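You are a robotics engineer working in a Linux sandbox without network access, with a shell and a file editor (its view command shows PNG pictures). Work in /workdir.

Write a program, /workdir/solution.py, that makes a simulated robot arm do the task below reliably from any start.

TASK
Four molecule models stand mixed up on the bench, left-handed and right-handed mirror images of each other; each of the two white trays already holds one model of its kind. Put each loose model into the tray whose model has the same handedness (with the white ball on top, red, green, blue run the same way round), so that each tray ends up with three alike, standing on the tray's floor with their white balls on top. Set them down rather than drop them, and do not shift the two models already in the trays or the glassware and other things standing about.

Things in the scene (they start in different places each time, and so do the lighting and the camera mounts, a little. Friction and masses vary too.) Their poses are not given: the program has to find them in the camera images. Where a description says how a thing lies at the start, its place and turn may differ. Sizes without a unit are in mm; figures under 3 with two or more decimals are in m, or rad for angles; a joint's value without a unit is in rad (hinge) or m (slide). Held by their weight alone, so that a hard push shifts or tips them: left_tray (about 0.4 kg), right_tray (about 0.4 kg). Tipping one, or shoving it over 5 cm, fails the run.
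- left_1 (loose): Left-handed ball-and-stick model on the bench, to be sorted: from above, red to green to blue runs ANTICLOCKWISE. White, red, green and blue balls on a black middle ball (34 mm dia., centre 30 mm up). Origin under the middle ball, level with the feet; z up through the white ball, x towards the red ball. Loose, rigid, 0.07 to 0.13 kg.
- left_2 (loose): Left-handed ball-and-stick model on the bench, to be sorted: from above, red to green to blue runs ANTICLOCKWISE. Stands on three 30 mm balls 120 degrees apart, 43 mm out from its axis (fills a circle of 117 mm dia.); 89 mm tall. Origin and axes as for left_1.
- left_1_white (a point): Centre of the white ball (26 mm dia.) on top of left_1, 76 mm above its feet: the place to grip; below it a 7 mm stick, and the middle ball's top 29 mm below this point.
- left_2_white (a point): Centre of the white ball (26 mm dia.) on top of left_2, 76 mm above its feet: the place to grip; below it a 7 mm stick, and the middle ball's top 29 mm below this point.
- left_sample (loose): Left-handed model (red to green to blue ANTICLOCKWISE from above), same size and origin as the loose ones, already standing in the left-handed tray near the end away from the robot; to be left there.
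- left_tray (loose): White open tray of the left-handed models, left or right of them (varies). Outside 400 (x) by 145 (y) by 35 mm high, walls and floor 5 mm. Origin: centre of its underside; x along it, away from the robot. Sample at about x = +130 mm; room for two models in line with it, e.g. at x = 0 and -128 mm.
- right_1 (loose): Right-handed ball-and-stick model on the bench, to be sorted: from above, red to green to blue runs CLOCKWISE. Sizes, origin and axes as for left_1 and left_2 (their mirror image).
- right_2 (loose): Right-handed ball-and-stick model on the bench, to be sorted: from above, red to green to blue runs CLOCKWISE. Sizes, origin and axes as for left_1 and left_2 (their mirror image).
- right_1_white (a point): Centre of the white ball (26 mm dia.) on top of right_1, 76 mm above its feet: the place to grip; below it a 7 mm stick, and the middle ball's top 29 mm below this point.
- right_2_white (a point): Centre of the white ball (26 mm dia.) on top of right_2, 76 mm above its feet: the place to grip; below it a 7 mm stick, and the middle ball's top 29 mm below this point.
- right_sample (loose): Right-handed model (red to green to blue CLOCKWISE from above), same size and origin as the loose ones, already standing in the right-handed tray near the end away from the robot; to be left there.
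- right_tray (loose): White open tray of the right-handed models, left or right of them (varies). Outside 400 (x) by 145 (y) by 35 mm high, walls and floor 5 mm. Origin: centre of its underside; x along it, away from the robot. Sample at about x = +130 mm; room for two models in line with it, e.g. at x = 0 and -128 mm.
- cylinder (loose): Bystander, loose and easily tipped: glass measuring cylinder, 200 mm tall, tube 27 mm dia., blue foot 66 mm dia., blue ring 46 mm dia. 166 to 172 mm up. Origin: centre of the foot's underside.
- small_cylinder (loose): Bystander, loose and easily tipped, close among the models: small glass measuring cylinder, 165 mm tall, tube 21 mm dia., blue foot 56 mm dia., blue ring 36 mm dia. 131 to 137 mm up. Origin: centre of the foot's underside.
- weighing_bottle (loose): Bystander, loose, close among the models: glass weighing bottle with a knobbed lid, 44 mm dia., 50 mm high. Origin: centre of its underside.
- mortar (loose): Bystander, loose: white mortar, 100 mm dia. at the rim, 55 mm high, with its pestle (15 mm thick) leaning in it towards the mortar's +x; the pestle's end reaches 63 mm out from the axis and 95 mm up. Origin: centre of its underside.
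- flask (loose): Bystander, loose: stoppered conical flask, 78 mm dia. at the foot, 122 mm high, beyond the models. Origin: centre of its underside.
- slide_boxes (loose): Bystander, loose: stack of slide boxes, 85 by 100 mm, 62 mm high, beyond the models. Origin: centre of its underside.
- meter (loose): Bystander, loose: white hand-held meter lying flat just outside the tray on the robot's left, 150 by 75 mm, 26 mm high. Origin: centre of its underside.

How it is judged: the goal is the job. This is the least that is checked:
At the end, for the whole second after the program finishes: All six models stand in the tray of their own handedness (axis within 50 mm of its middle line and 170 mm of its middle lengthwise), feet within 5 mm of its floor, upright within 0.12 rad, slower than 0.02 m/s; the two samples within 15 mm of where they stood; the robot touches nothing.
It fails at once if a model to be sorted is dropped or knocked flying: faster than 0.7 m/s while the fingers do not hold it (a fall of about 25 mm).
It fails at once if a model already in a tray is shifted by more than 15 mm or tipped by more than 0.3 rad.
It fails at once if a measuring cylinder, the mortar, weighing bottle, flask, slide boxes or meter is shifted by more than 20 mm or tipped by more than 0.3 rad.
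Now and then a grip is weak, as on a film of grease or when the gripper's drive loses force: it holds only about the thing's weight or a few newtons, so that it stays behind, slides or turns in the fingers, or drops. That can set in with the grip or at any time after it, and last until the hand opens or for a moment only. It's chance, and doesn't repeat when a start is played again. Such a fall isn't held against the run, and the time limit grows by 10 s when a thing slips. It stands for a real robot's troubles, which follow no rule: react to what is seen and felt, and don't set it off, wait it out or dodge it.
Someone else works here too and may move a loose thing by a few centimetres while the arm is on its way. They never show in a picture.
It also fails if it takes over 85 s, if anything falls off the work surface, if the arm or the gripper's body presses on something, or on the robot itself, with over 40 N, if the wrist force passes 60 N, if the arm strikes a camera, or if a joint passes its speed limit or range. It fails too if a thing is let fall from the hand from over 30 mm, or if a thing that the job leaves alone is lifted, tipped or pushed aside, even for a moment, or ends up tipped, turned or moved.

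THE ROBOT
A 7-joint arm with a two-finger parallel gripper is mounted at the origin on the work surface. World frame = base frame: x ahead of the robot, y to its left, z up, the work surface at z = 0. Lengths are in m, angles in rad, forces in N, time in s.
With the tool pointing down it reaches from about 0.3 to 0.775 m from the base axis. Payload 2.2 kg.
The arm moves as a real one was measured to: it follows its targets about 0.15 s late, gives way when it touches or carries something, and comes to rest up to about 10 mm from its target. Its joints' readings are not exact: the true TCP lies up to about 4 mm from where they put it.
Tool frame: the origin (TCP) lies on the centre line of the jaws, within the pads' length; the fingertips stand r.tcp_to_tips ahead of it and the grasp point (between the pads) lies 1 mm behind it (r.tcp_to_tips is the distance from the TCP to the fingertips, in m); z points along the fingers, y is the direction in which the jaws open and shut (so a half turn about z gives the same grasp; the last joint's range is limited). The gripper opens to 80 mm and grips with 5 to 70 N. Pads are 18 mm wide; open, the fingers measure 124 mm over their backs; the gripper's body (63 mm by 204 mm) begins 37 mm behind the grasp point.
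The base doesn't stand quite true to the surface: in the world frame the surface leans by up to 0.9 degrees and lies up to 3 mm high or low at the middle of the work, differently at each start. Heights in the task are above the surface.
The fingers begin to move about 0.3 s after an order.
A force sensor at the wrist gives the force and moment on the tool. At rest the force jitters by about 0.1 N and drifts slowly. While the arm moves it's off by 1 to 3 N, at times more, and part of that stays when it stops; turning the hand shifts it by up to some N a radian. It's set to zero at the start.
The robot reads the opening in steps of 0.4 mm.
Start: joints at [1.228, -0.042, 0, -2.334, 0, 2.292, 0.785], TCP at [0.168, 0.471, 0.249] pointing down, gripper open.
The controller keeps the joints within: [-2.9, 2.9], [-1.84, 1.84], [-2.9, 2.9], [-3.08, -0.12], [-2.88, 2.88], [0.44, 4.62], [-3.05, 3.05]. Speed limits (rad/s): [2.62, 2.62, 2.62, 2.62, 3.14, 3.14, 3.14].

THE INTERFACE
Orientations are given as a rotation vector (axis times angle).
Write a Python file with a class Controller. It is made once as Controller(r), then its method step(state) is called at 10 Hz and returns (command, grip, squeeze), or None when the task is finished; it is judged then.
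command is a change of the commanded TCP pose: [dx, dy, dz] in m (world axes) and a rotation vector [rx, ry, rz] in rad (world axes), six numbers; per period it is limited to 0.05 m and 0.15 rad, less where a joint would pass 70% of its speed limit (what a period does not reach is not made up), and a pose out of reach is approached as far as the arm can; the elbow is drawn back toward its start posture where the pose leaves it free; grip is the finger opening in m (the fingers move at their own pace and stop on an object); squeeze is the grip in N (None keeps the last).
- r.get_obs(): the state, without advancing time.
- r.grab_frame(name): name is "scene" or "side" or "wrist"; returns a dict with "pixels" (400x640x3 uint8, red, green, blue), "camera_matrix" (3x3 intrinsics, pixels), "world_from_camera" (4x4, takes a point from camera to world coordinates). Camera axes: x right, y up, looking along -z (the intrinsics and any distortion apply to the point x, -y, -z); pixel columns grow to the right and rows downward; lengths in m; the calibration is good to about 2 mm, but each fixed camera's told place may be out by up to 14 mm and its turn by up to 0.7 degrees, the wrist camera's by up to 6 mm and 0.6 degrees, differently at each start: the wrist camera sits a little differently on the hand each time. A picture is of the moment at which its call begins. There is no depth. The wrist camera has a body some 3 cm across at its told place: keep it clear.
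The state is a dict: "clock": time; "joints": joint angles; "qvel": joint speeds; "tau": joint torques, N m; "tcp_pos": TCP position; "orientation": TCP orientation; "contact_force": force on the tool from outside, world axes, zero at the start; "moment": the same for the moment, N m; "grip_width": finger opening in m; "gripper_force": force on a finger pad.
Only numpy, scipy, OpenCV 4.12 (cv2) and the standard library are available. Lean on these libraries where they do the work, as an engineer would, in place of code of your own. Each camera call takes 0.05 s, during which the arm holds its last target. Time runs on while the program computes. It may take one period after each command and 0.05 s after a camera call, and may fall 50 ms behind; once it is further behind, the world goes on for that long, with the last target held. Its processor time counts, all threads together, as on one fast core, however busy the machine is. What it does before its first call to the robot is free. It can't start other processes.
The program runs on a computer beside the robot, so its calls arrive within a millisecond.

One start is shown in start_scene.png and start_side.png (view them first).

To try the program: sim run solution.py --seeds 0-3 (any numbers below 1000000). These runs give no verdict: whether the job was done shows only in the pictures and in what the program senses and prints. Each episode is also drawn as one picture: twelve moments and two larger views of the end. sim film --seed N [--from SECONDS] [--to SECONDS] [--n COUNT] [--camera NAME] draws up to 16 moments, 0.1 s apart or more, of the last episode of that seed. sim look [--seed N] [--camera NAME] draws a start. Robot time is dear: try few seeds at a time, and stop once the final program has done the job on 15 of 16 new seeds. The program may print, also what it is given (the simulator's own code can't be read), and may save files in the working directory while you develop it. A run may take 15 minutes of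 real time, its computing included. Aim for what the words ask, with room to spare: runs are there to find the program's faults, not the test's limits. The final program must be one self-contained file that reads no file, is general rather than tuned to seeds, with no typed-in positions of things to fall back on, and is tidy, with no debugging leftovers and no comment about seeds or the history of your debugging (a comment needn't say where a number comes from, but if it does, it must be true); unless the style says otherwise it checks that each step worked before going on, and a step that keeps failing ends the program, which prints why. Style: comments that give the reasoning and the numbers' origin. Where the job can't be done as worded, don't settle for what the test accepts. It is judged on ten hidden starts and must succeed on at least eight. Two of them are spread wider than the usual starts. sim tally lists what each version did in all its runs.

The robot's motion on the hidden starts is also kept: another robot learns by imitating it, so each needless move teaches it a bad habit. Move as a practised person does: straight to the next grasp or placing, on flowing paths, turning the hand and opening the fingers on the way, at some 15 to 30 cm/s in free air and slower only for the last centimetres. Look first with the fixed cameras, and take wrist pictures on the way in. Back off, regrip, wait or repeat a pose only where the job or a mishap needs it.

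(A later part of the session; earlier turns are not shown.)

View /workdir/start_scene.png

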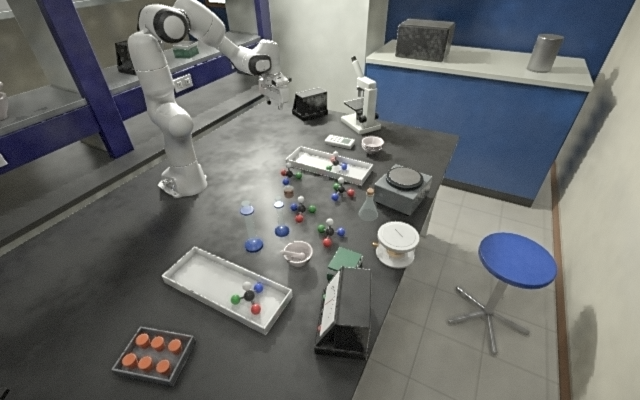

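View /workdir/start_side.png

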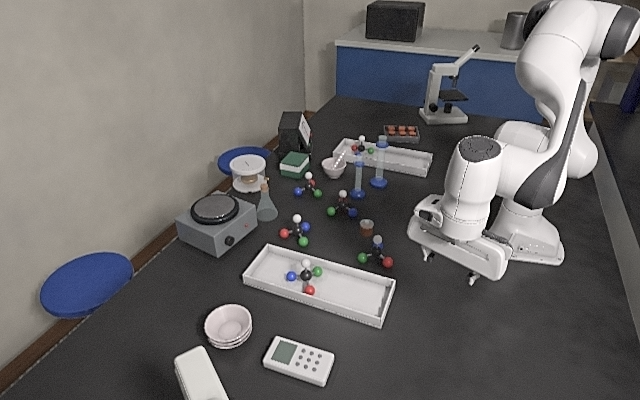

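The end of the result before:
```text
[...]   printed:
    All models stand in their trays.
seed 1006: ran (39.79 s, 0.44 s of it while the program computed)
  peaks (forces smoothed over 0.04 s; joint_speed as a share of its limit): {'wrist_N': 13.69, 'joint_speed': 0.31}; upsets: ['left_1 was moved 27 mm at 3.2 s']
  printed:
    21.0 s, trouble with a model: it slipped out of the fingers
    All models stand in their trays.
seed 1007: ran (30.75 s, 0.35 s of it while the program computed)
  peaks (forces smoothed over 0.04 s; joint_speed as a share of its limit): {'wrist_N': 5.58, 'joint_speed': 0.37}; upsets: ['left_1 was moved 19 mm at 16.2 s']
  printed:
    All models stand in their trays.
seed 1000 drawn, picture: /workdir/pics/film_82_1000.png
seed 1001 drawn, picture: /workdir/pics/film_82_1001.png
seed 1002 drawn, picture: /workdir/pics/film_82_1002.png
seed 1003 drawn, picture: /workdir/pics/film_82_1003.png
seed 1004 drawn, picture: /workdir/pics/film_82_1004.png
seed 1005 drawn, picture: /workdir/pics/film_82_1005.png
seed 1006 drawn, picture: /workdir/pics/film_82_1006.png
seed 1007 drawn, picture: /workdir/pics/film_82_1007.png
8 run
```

```bash
cd /workdir; sim film --seed 1000 --n 2 --camera side; python3 -c "
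import cv2,glob,os
f=max(glob.glob('pics/*'),key=os.path.getmtime); im=cv2.imread(f); print(f,im.shape); cv2.imwrite('o.png',im)"
```

View /workdir/o.png

```text
picture: /workdir/pics/part_0_1000.png
pics/part_0_1000.png (450, 1200, 3)
```

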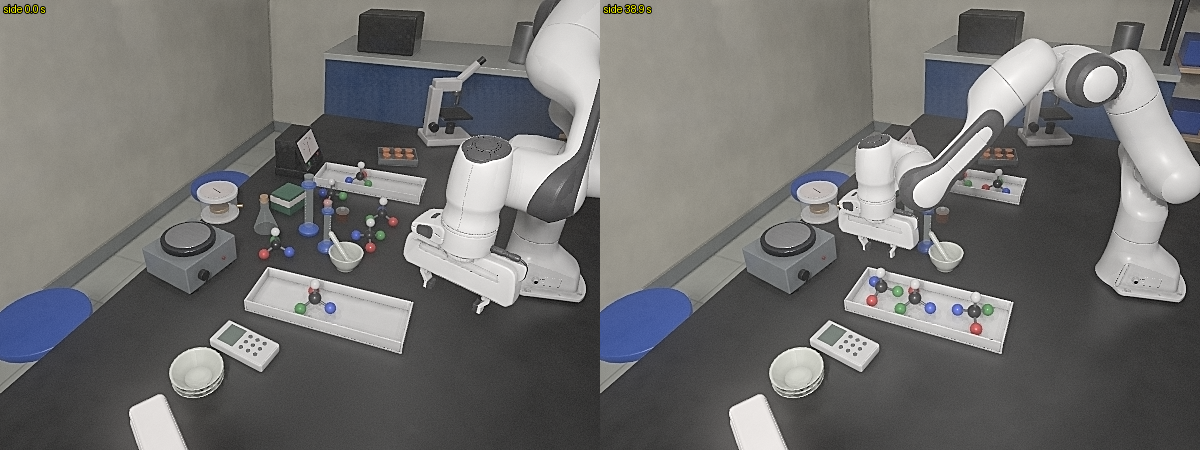

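```bash
cd /workdir; cat > ver.py <<'E'
import cv2,sys,subprocess,numpy as np
rows=[]
for s in range(int(sys.argv[1]),int(sys.argv[1])+8):
    row=[]
    for cam,(x,y) in (('scene',(105,150)),('side',(195,140))):
        f=subprocess.run(f'sim film --seed {s} --n 2 --camera {cam}',shell=True,capture_output=True,text=True).stdout.split()[-1]
        im=cv2.imread(f); a,b=(im[y:y+235,x+k:x+k+285] for k in(0,600))
        d=cv2.absdiff(cv2.GaussianBlur(a,(0,0),.8),cv2.GaussianBlur(b,(0,0),.8))
        row+=[cv2.convertScaleAbs(b,alpha=235/np.percentile(b,98)),cv2.convertScaleAbs(d,alpha=5)]
    rows.append(cv2.putText(cv2.resize(np.hstack(row),None,fx=1.75,fy=1.75,interpolation=cv2.INTER_CUBIC),str(s),(5,22),0,.8,(0,255,255),2))
cv2.imwrite('o1.png',np.vstack(rows[:4]));cv2.imwrite('o2.png',np.vstack(rows[4:]))
E
python3 ver.py 1000
```

View /workdir/o1.png

View /workdir/o2.png

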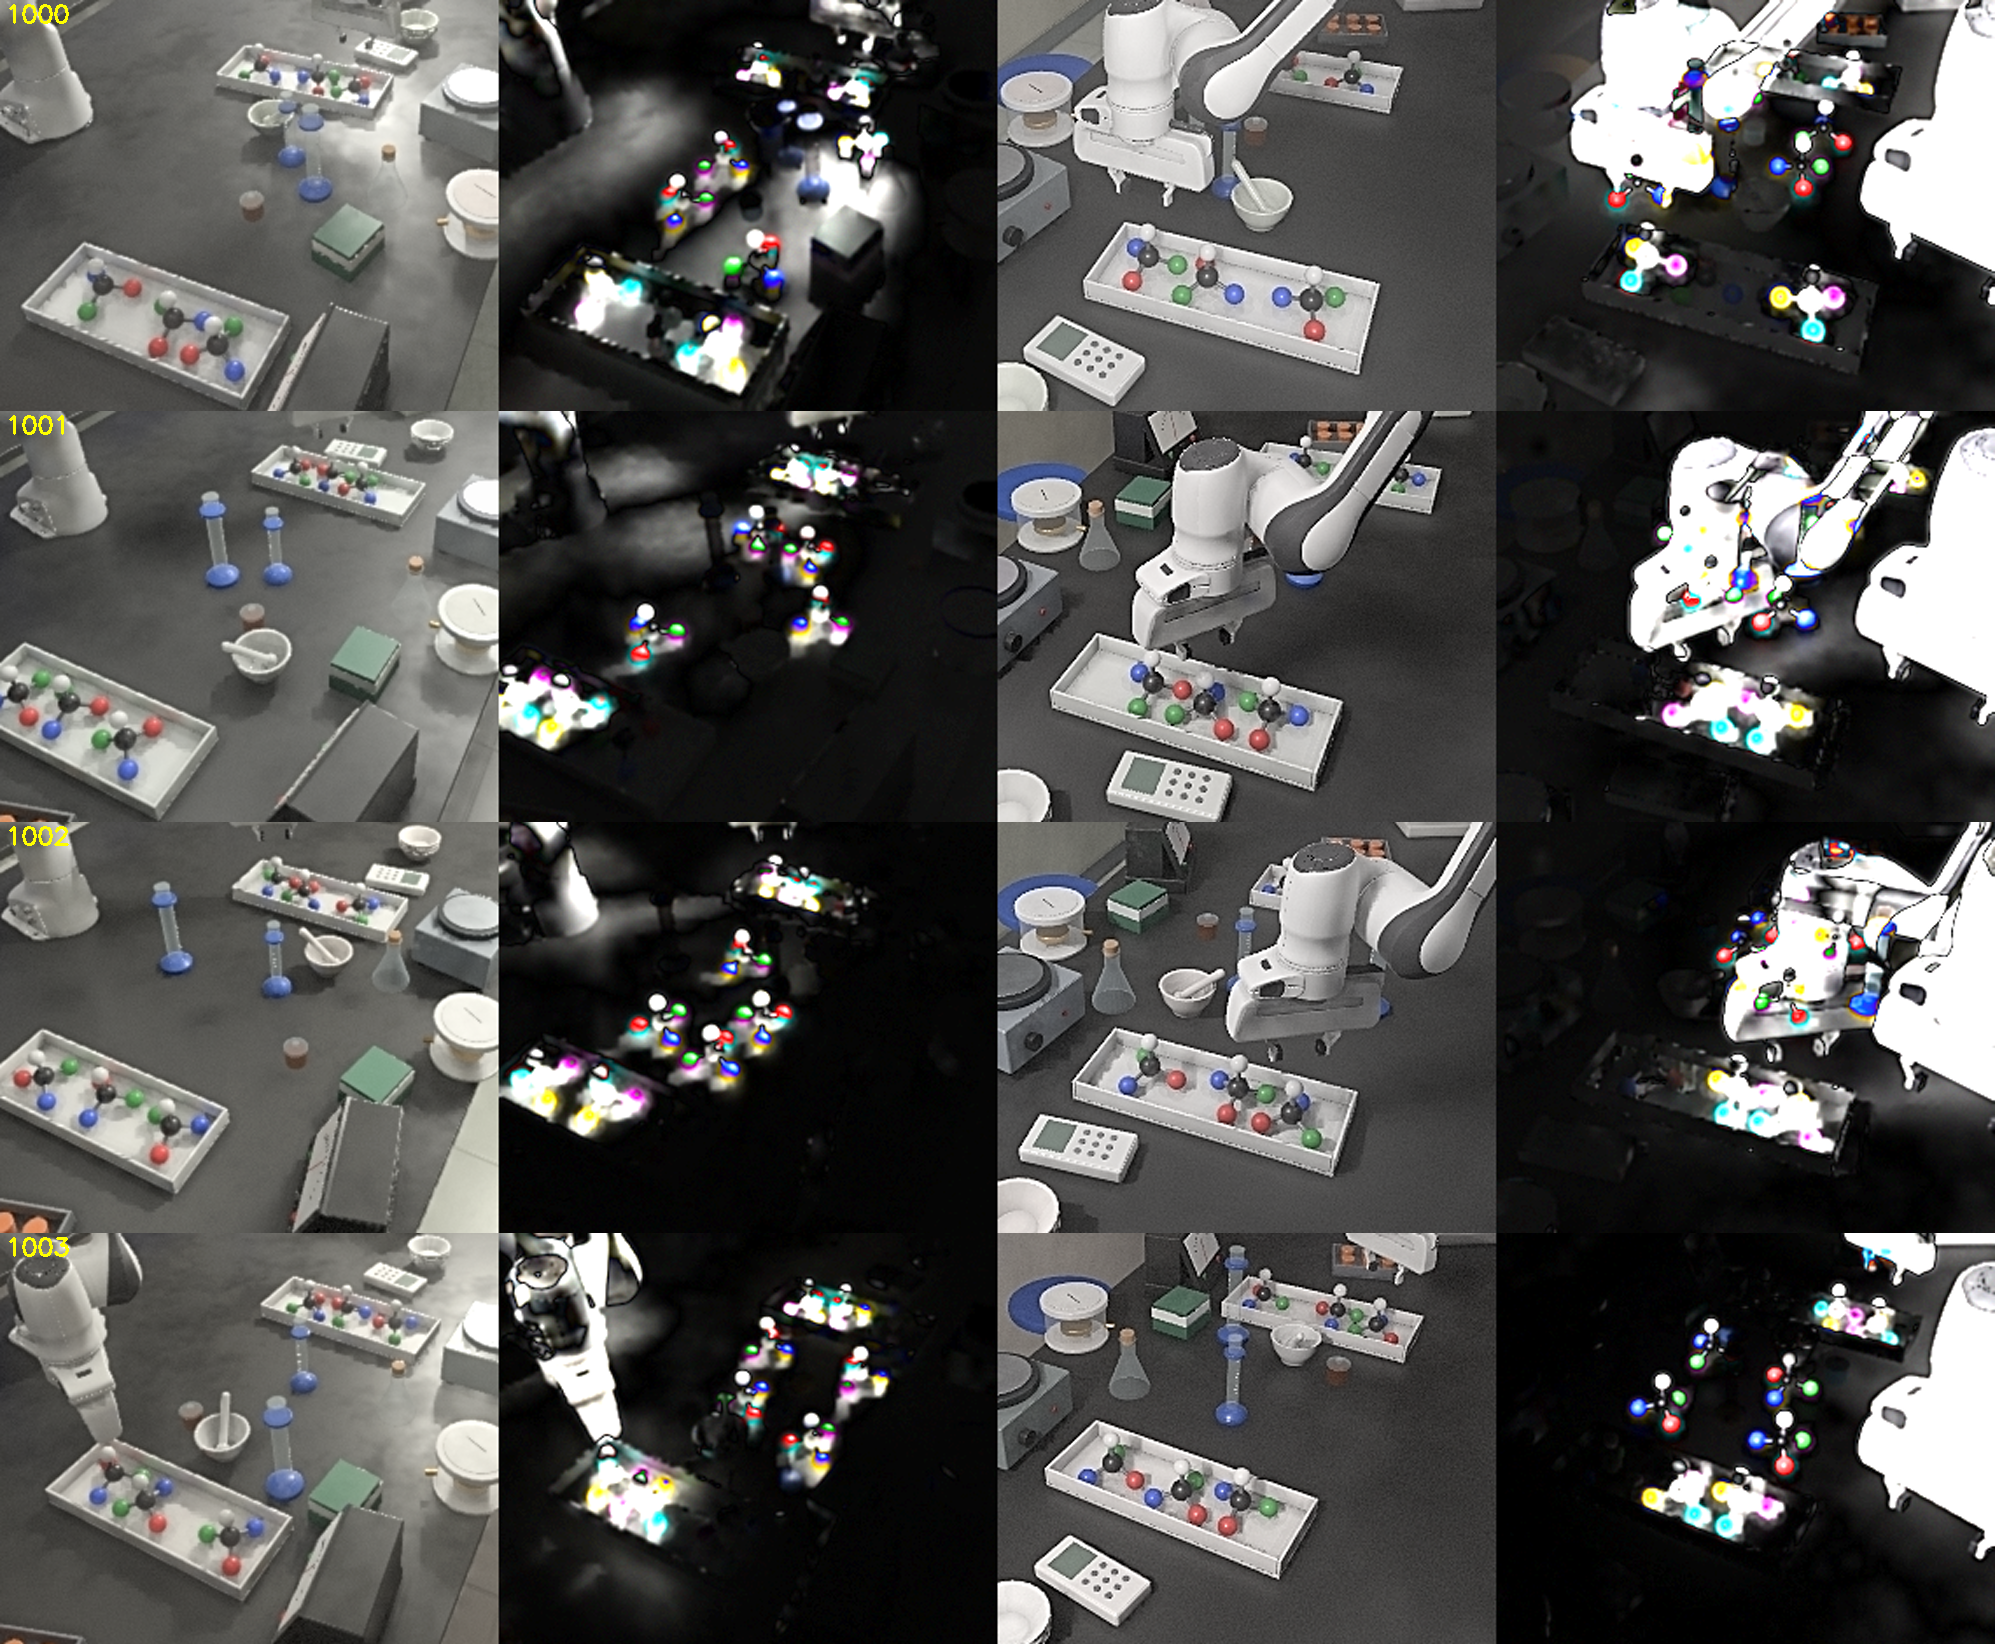

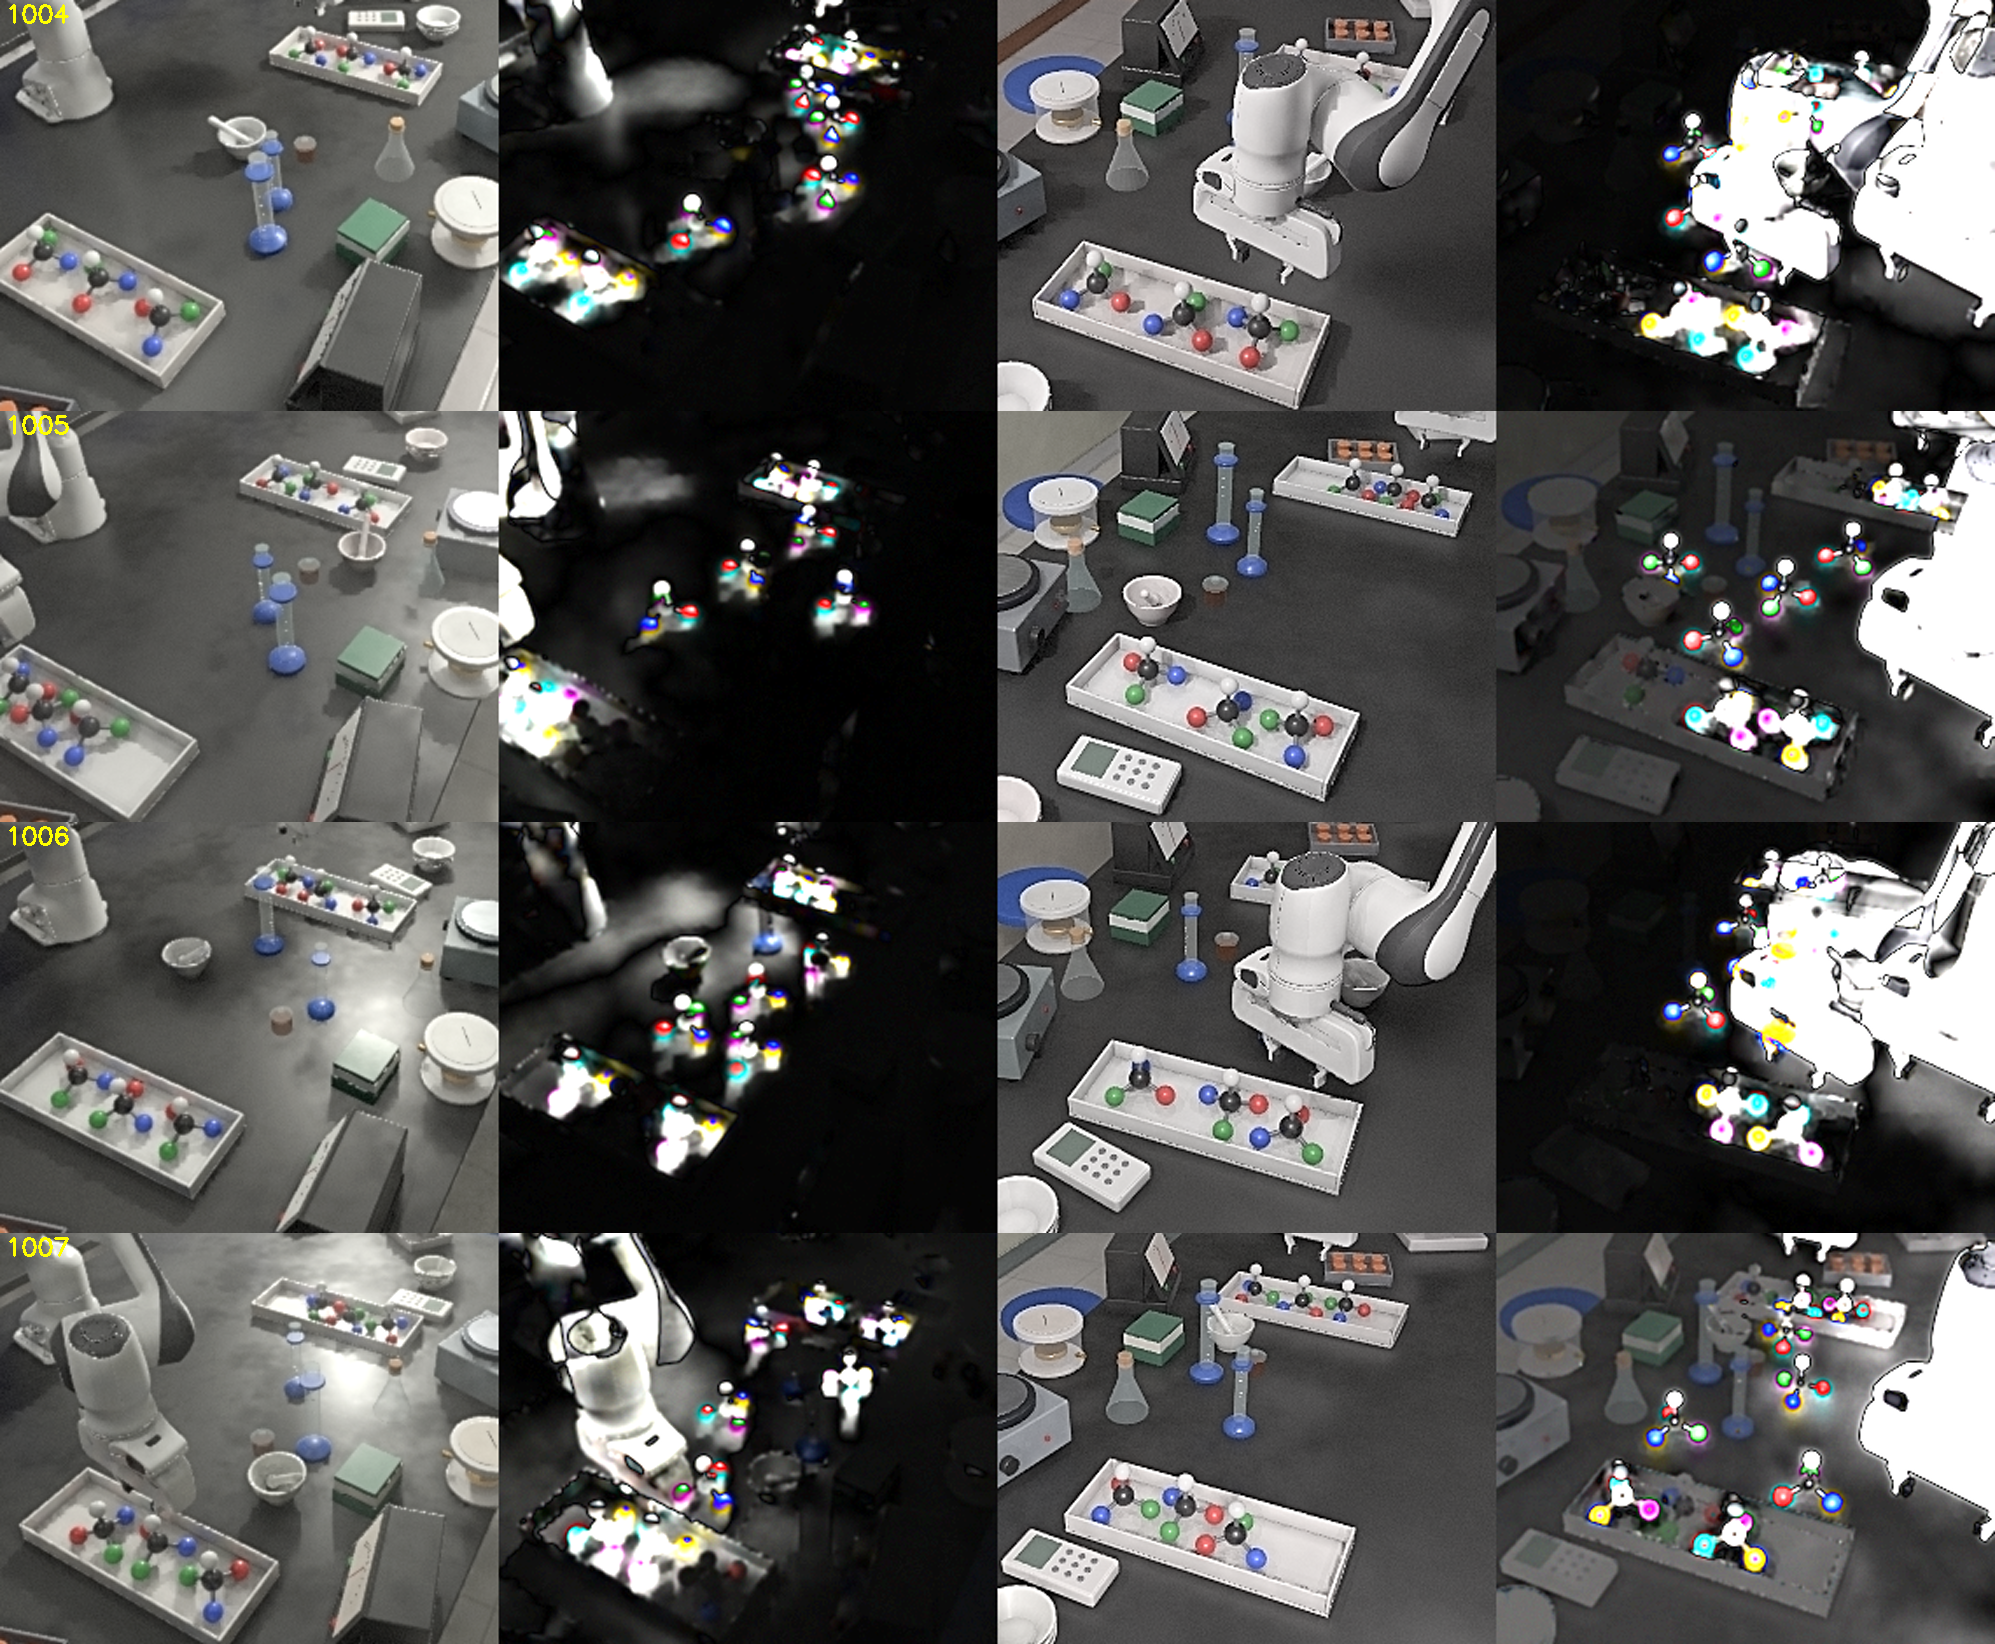

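```bash
cd /workdir && md5sum solution.py && sim run solution.py --seeds 1008-1015 2>&1 | tail -120 && python3 ver.py 1008
```

```text
4799e68d4f2ae9316392d65a4d4a1126  solution.py
seed 1008: ran (36.74 s, 0.34 s of it while the program computed)
  peaks (forces smoothed over 0.04 s; joint_speed as a share of its limit): {'wrist_N': 9.1, 'joint_speed': 0.3}; upsets: ['left_1 was moved 19 mm at 2.4 s']
  printed:
    All models stand in their trays.
seed 1009: ran (39.53 s, 0.33 s of it while the program computed)
  peaks (forces smoothed over 0.04 s; joint_speed as a share of its limit): {'wrist_N': 6.19, 'joint_speed': 0.36}; upsets: ['left_1 was moved 32 mm at 3.0 s']
  printed:
    21.4 s, trouble with a model: it slipped out of the fingers
    All models stand in their trays.
seed 1010: ran (34.03 s, 0.33 s of it while the program computed)
  peaks (forces smoothed over 0.04 s; joint_speed as a share of its limit): {'wrist_N': 7.23, 'joint_speed': 0.39}
  printed:
    All models stand in their trays.
seed 1011: ran (33.0 s, 0.35 s of it while the program computed)
  peaks (forces smoothed over 0.04 s; joint_speed as a share of its limit): {'wrist_N': 14.42, 'joint_speed': 0.43}; upsets: ['left_1 was moved 32 mm at 3.0 s']
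  printed:
    All models stand in their trays.
seed 1012: ran (33.72 s, 0.33 s of it while the program computed)
  peaks (forces smoothed over 0.04 s; joint_speed as a share of its limit): {'wrist_N': 13.15, 'joint_speed': 0.37}
  printed:
    All models stand in their trays.
seed 1013: ran (34.36 s, 0.36 s of it while the program computed)
  peaks (forces smoothed over 0.04 s; joint_speed as a share of its limit): {'wrist_N': 13.12, 'joint_speed': 0.44}; upsets: ['left_1 was moved 30 mm at 3.8 s']
  printed:
    All models stand in their trays.
seed 1014: ran (33.3 s, 0.35 s of it while the program computed)
  peaks (forces smoothed over 0.04 s; joint_speed as a share of its limit): {'wrist_N': 9.12, 'joint_speed': 0.46}
  printed:
    All models stand in their trays.
seed 1015: ran (37.88 s, 0.33 s of it while the program computed)
  peaks (forces smoothed over 0.04 s; joint_speed as a share of its limit): {'wrist_N': 10.49, 'joint_speed': 0.42}; upsets: ['left_1 was moved 29 mm at 2.2 s']
  printed:
    4.6 s, trouble with a model: it slipped out of the fingers
    All models stand in their trays.
seed 1008 drawn, picture: /workdir/pics/film_90_1008.png
seed 1009 drawn, picture: /workdir/pics/film_90_1009.png
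seed 1010 drawn, picture: /workdir/pics/film_90_1010.png
seed 1011 drawn, picture: /workdir/pics/film_90_1011.png
seed 1012 drawn, picture: /workdir/pics/film_90_1012.png
seed 1013 drawn, picture: /workdir/pics/film_90_1013.png
seed 1014 drawn, picture: /workdir/pics/film_90_1014.png
seed 1015 drawn, picture: /workdir/pics/film_90_1015.png
8 run
```

View /workdir/o1.png

View /workdir/o2.png

```bash
cd /workdir && sim tally | tail -40; cat ver.py; ls pics | tail -30
```

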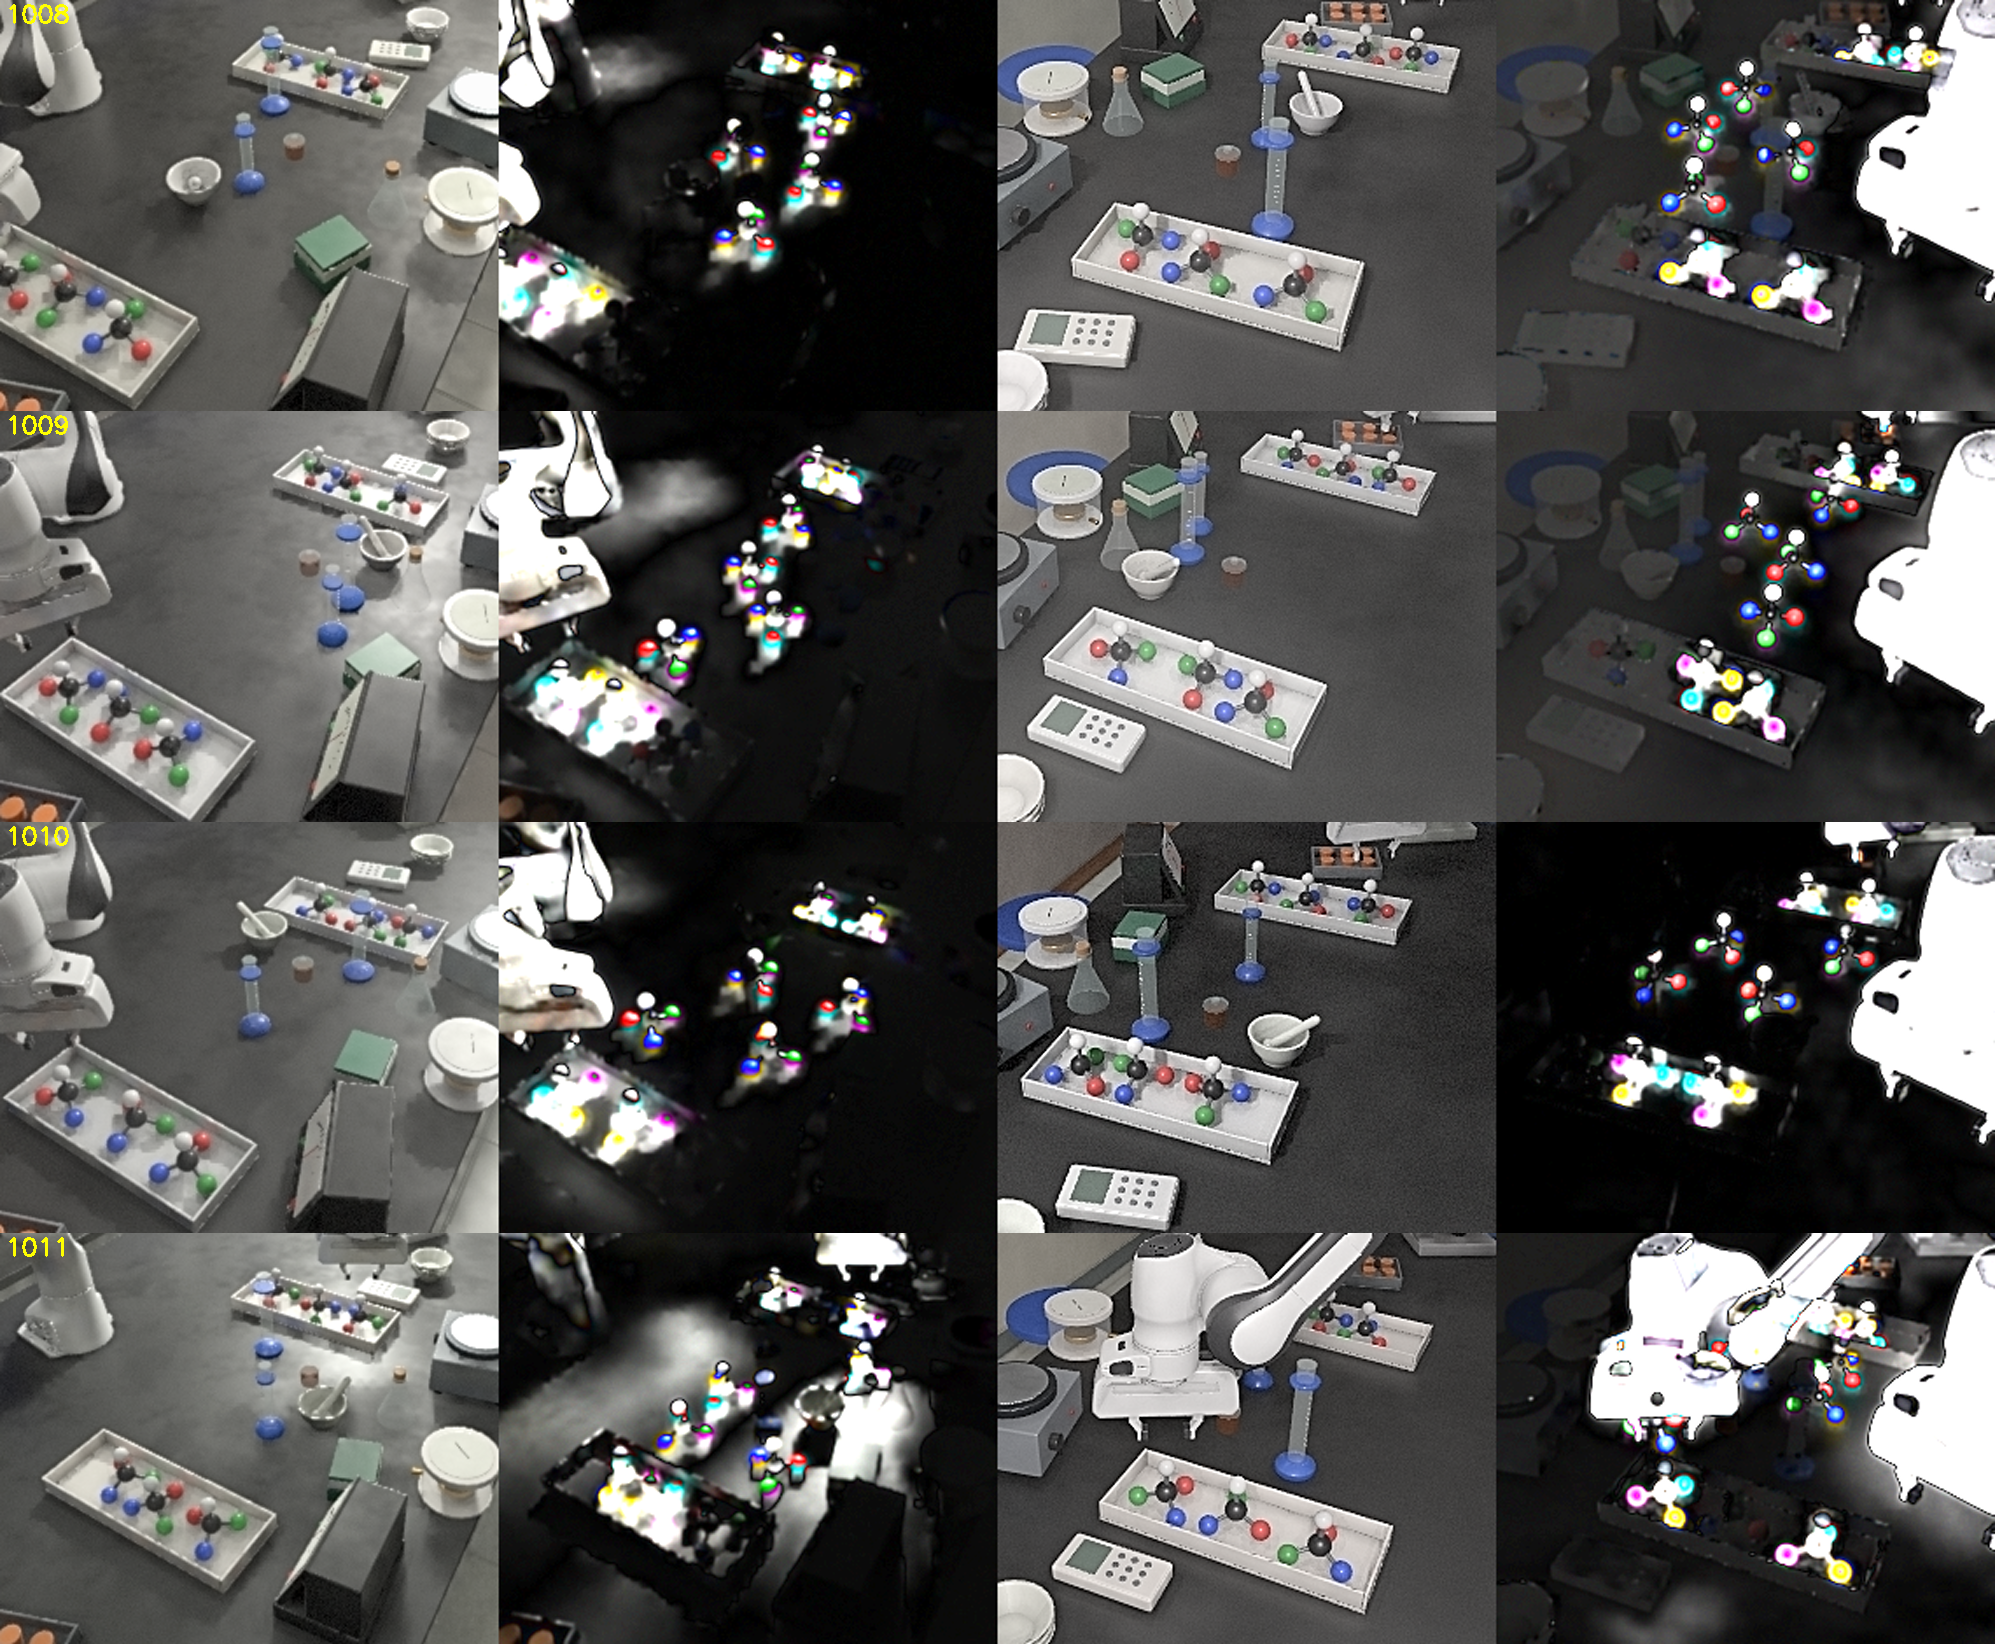

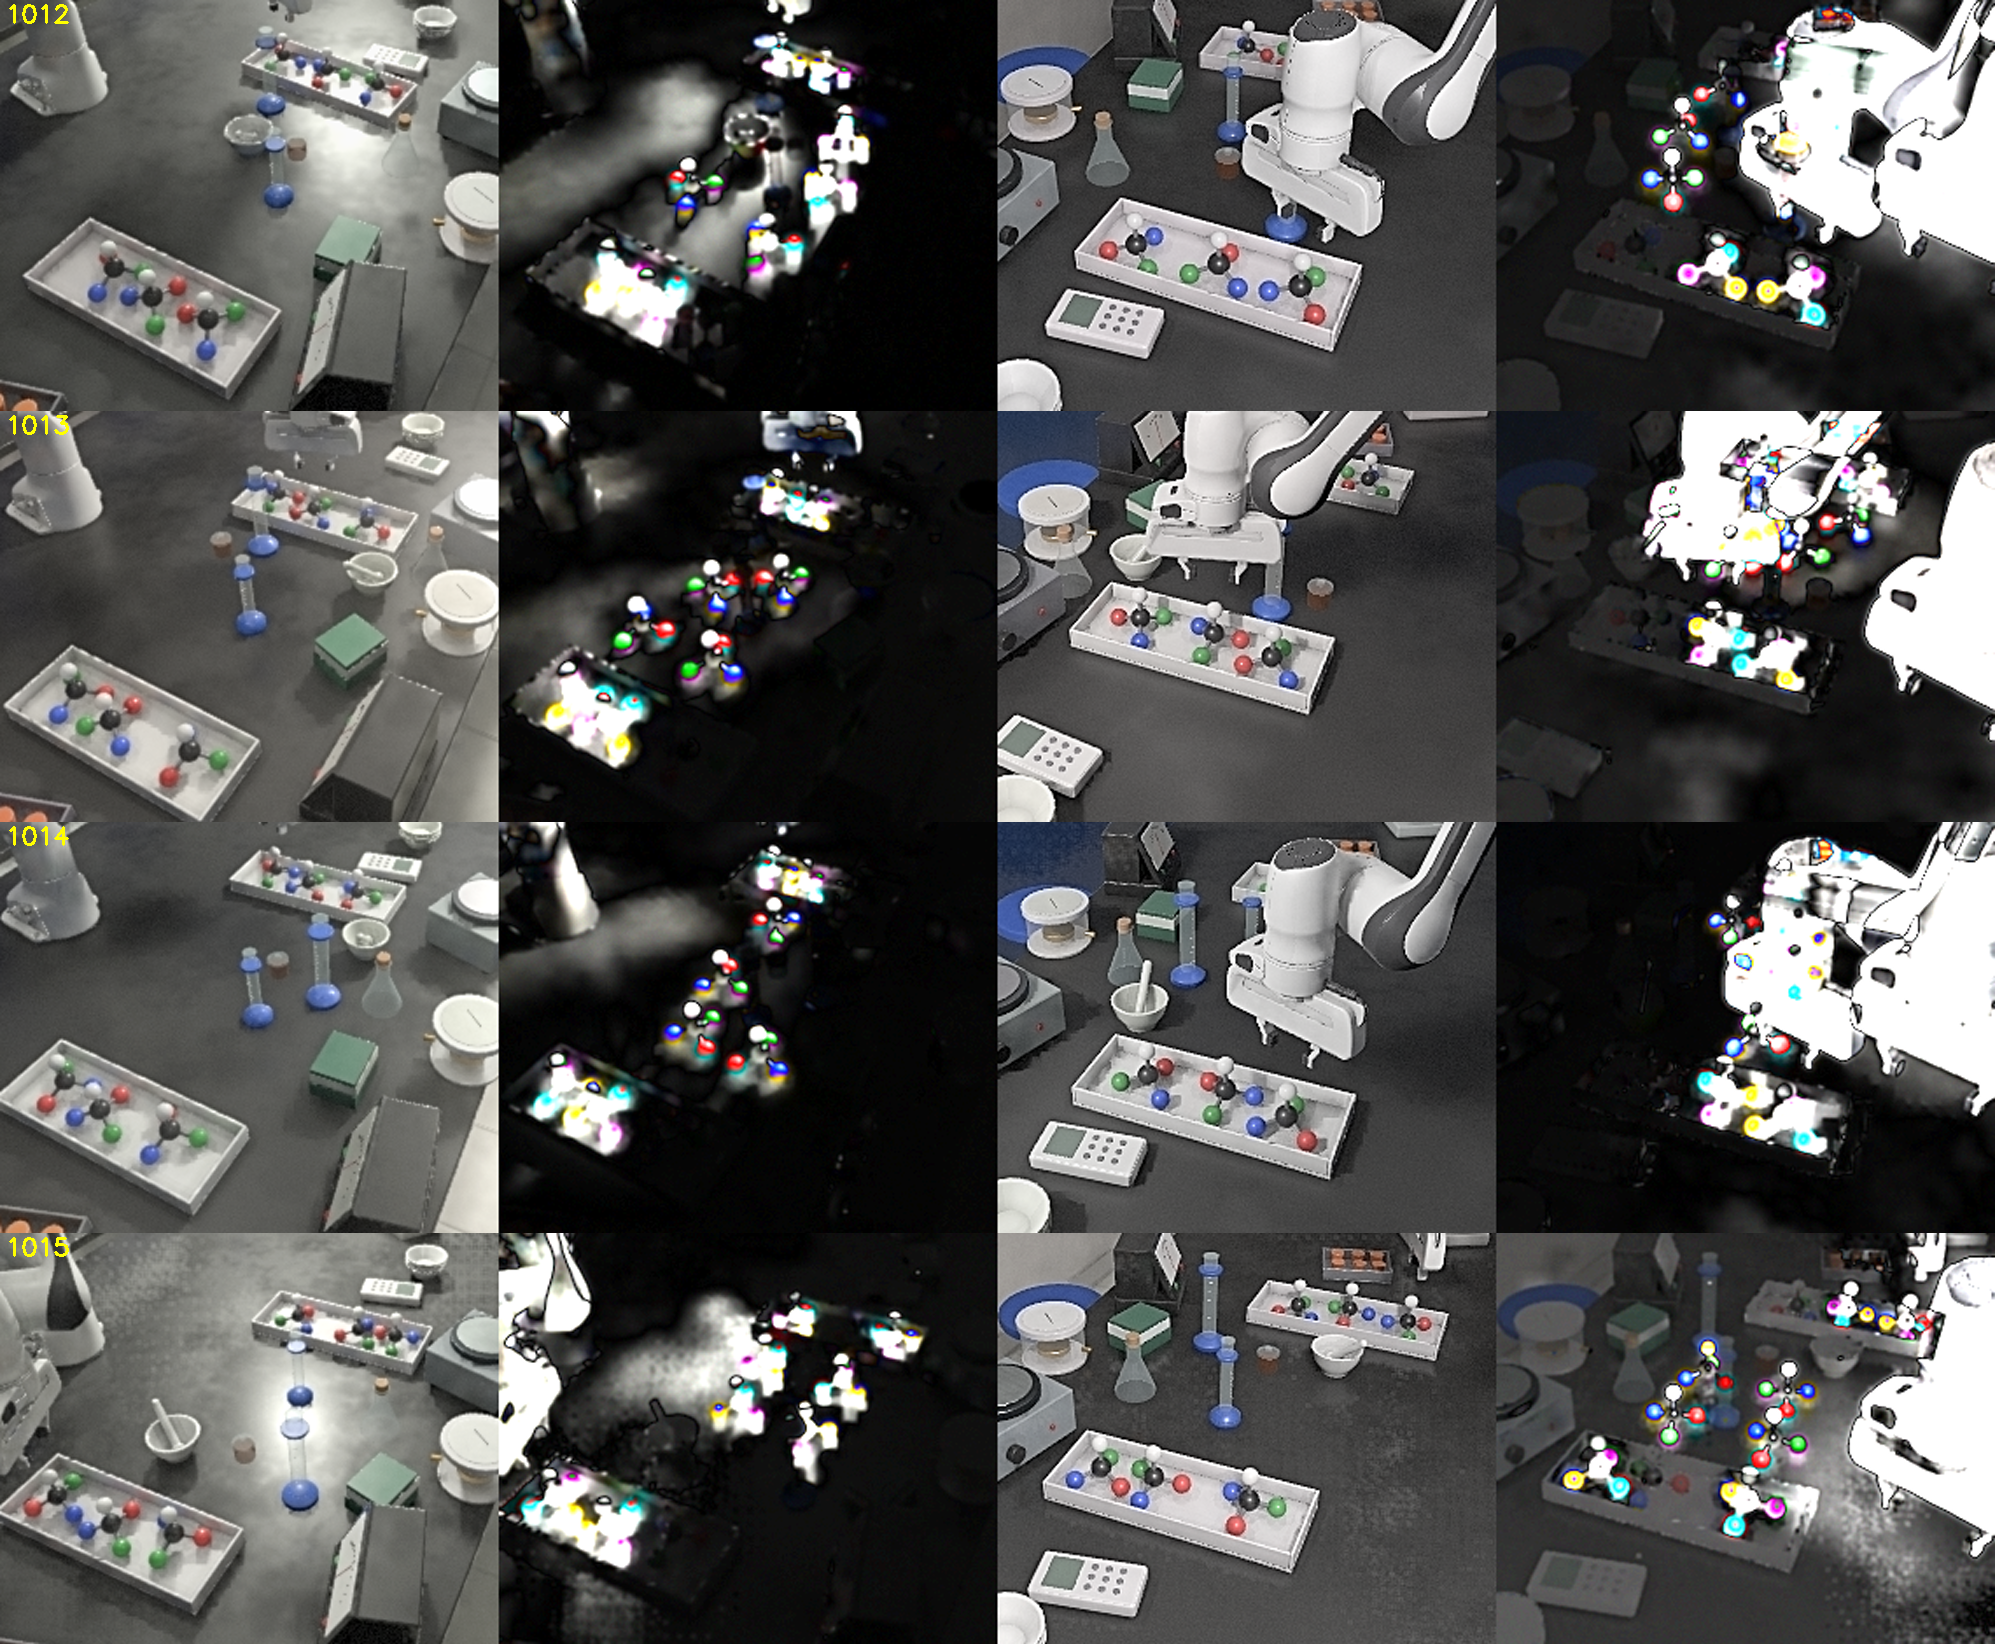

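```text
versions 1-3: 49 runs
version 4, dev.py: 1 runs, on seeds 6; peak wrist force 0 N, highest fall 0 mm, largest shift of a thing to be left alone 0 mm
version 5, dev.py: 1 runs, on seeds 6; peak wrist force 11 N, highest fall 0 mm, largest shift of a thing to be left alone 0 mm
version 6, dev.py: 1 runs, on seeds 20; peak wrist force 3 N, highest fall 0 mm, largest shift of a thing to be left alone 0 mm
version 7, dev.py: 1 runs, on seeds 6; peak wrist force 8 N, highest fall 1 mm, largest shift of a thing to be left alone 0 mm
version 8, dev.py: 6 runs, on seeds 0-5; peak wrist force 14 N, highest fall 0 mm, largest shift of a thing to be left alone 0 mm
version 9, dev.py: 3 runs, on seeds 7-9; peak wrist force 60 N, highest fall 104 mm, largest shift of a thing to be left alone 7 mm
version 10, dev.py: 2 runs, on seeds 7-8; peak wrist force 11 N, highest fall 102 mm, largest shift of a thing to be left alone 0 mm
version 11, dev.py: 4 runs, on seeds 35-38; peak wrist force 15 N, highest fall 0 mm, largest shift of a thing to be left alone 0 mm
version 12, dev.py: 3 runs, on seeds 10-12; peak wrist force 60 N, highest fall 115 mm, largest shift of a thing to be left alone 0 mm
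version 13, dev.py: 2 runs, on seeds 11-12; peak wrist force 10 N, highest fall 104 mm, largest shift of a thing to be left alone 0 mm
version 14, dev.py: 1 runs, on seeds 4; peak wrist force 11 N, highest fall 0 mm, largest shift of a thing to be left alone 0 mm
version 15, solution.py as it stands: 16 runs, on seeds 1000-1015; peak wrist force 14 N, highest fall 55 mm, largest shift of a thing to be left alone 0 mm
import cv2,sys,subprocess,numpy as np
rows=[]
for s in range(int(sys.argv[1]),int(sys.argv[1])+8):
    row=[]
    for cam,(x,y) in (('scene',(105,150)),('side',(195,140))):
        f=subprocess.run(f'sim film --seed {s} --n 2 --camera {cam}',shell=True,capture_output=True,text=True).stdout.split()[-1]
        im=cv2.imread(f); a,b=(im[y:y+235,x+k:x+k+285] for k in(0,600))
        d=cv2.absdiff(cv2.GaussianBlur(a,(0,0),.8),cv2.GaussianBlur(b,(0,0),.8))
        row+=[cv2.convertScaleAbs(b,alpha=235/np.percentile(b,98)),cv2.convertScaleAbs(d,alpha=5)]
    rows.append(cv2.putText(cv2.resize(np.hstack(row),None,fx=1.75,fy=1.75,interpolation=cv2.INTER_CUBIC),str(s),(5,22),0,.8,(0,255,255),2))
cv2.imwrite('o1.png',np.vstack(rows[:4]));cv2.imwrite('o2.png',np.vstack(rows[4:]))
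part_12_1005.png
part_13_1006.png
part_14_1006.png
part_15_1007.png
part_16_1007.png
part_17_1008.png
part_18_1008.png
part_19_1009.png
part_1_1000.png
part_20_1009.png
part_21_1010.png
part_22_1010.png
part_23_1011.png
part_24_1011.png
part_25_1012.png
part_26_1012.png
part_27_1013.png
part_28_1013.png
part_29_1014.png
part_2_1000.png
part_30_1014.png
part_31_1015.png
part_32_1015.png
part_3_1001.png
part_4_1001.png
part_5_1002.png
part_6_1002.png
part_7_1003.png
part_8_1003.png
part_9_1004.png
```

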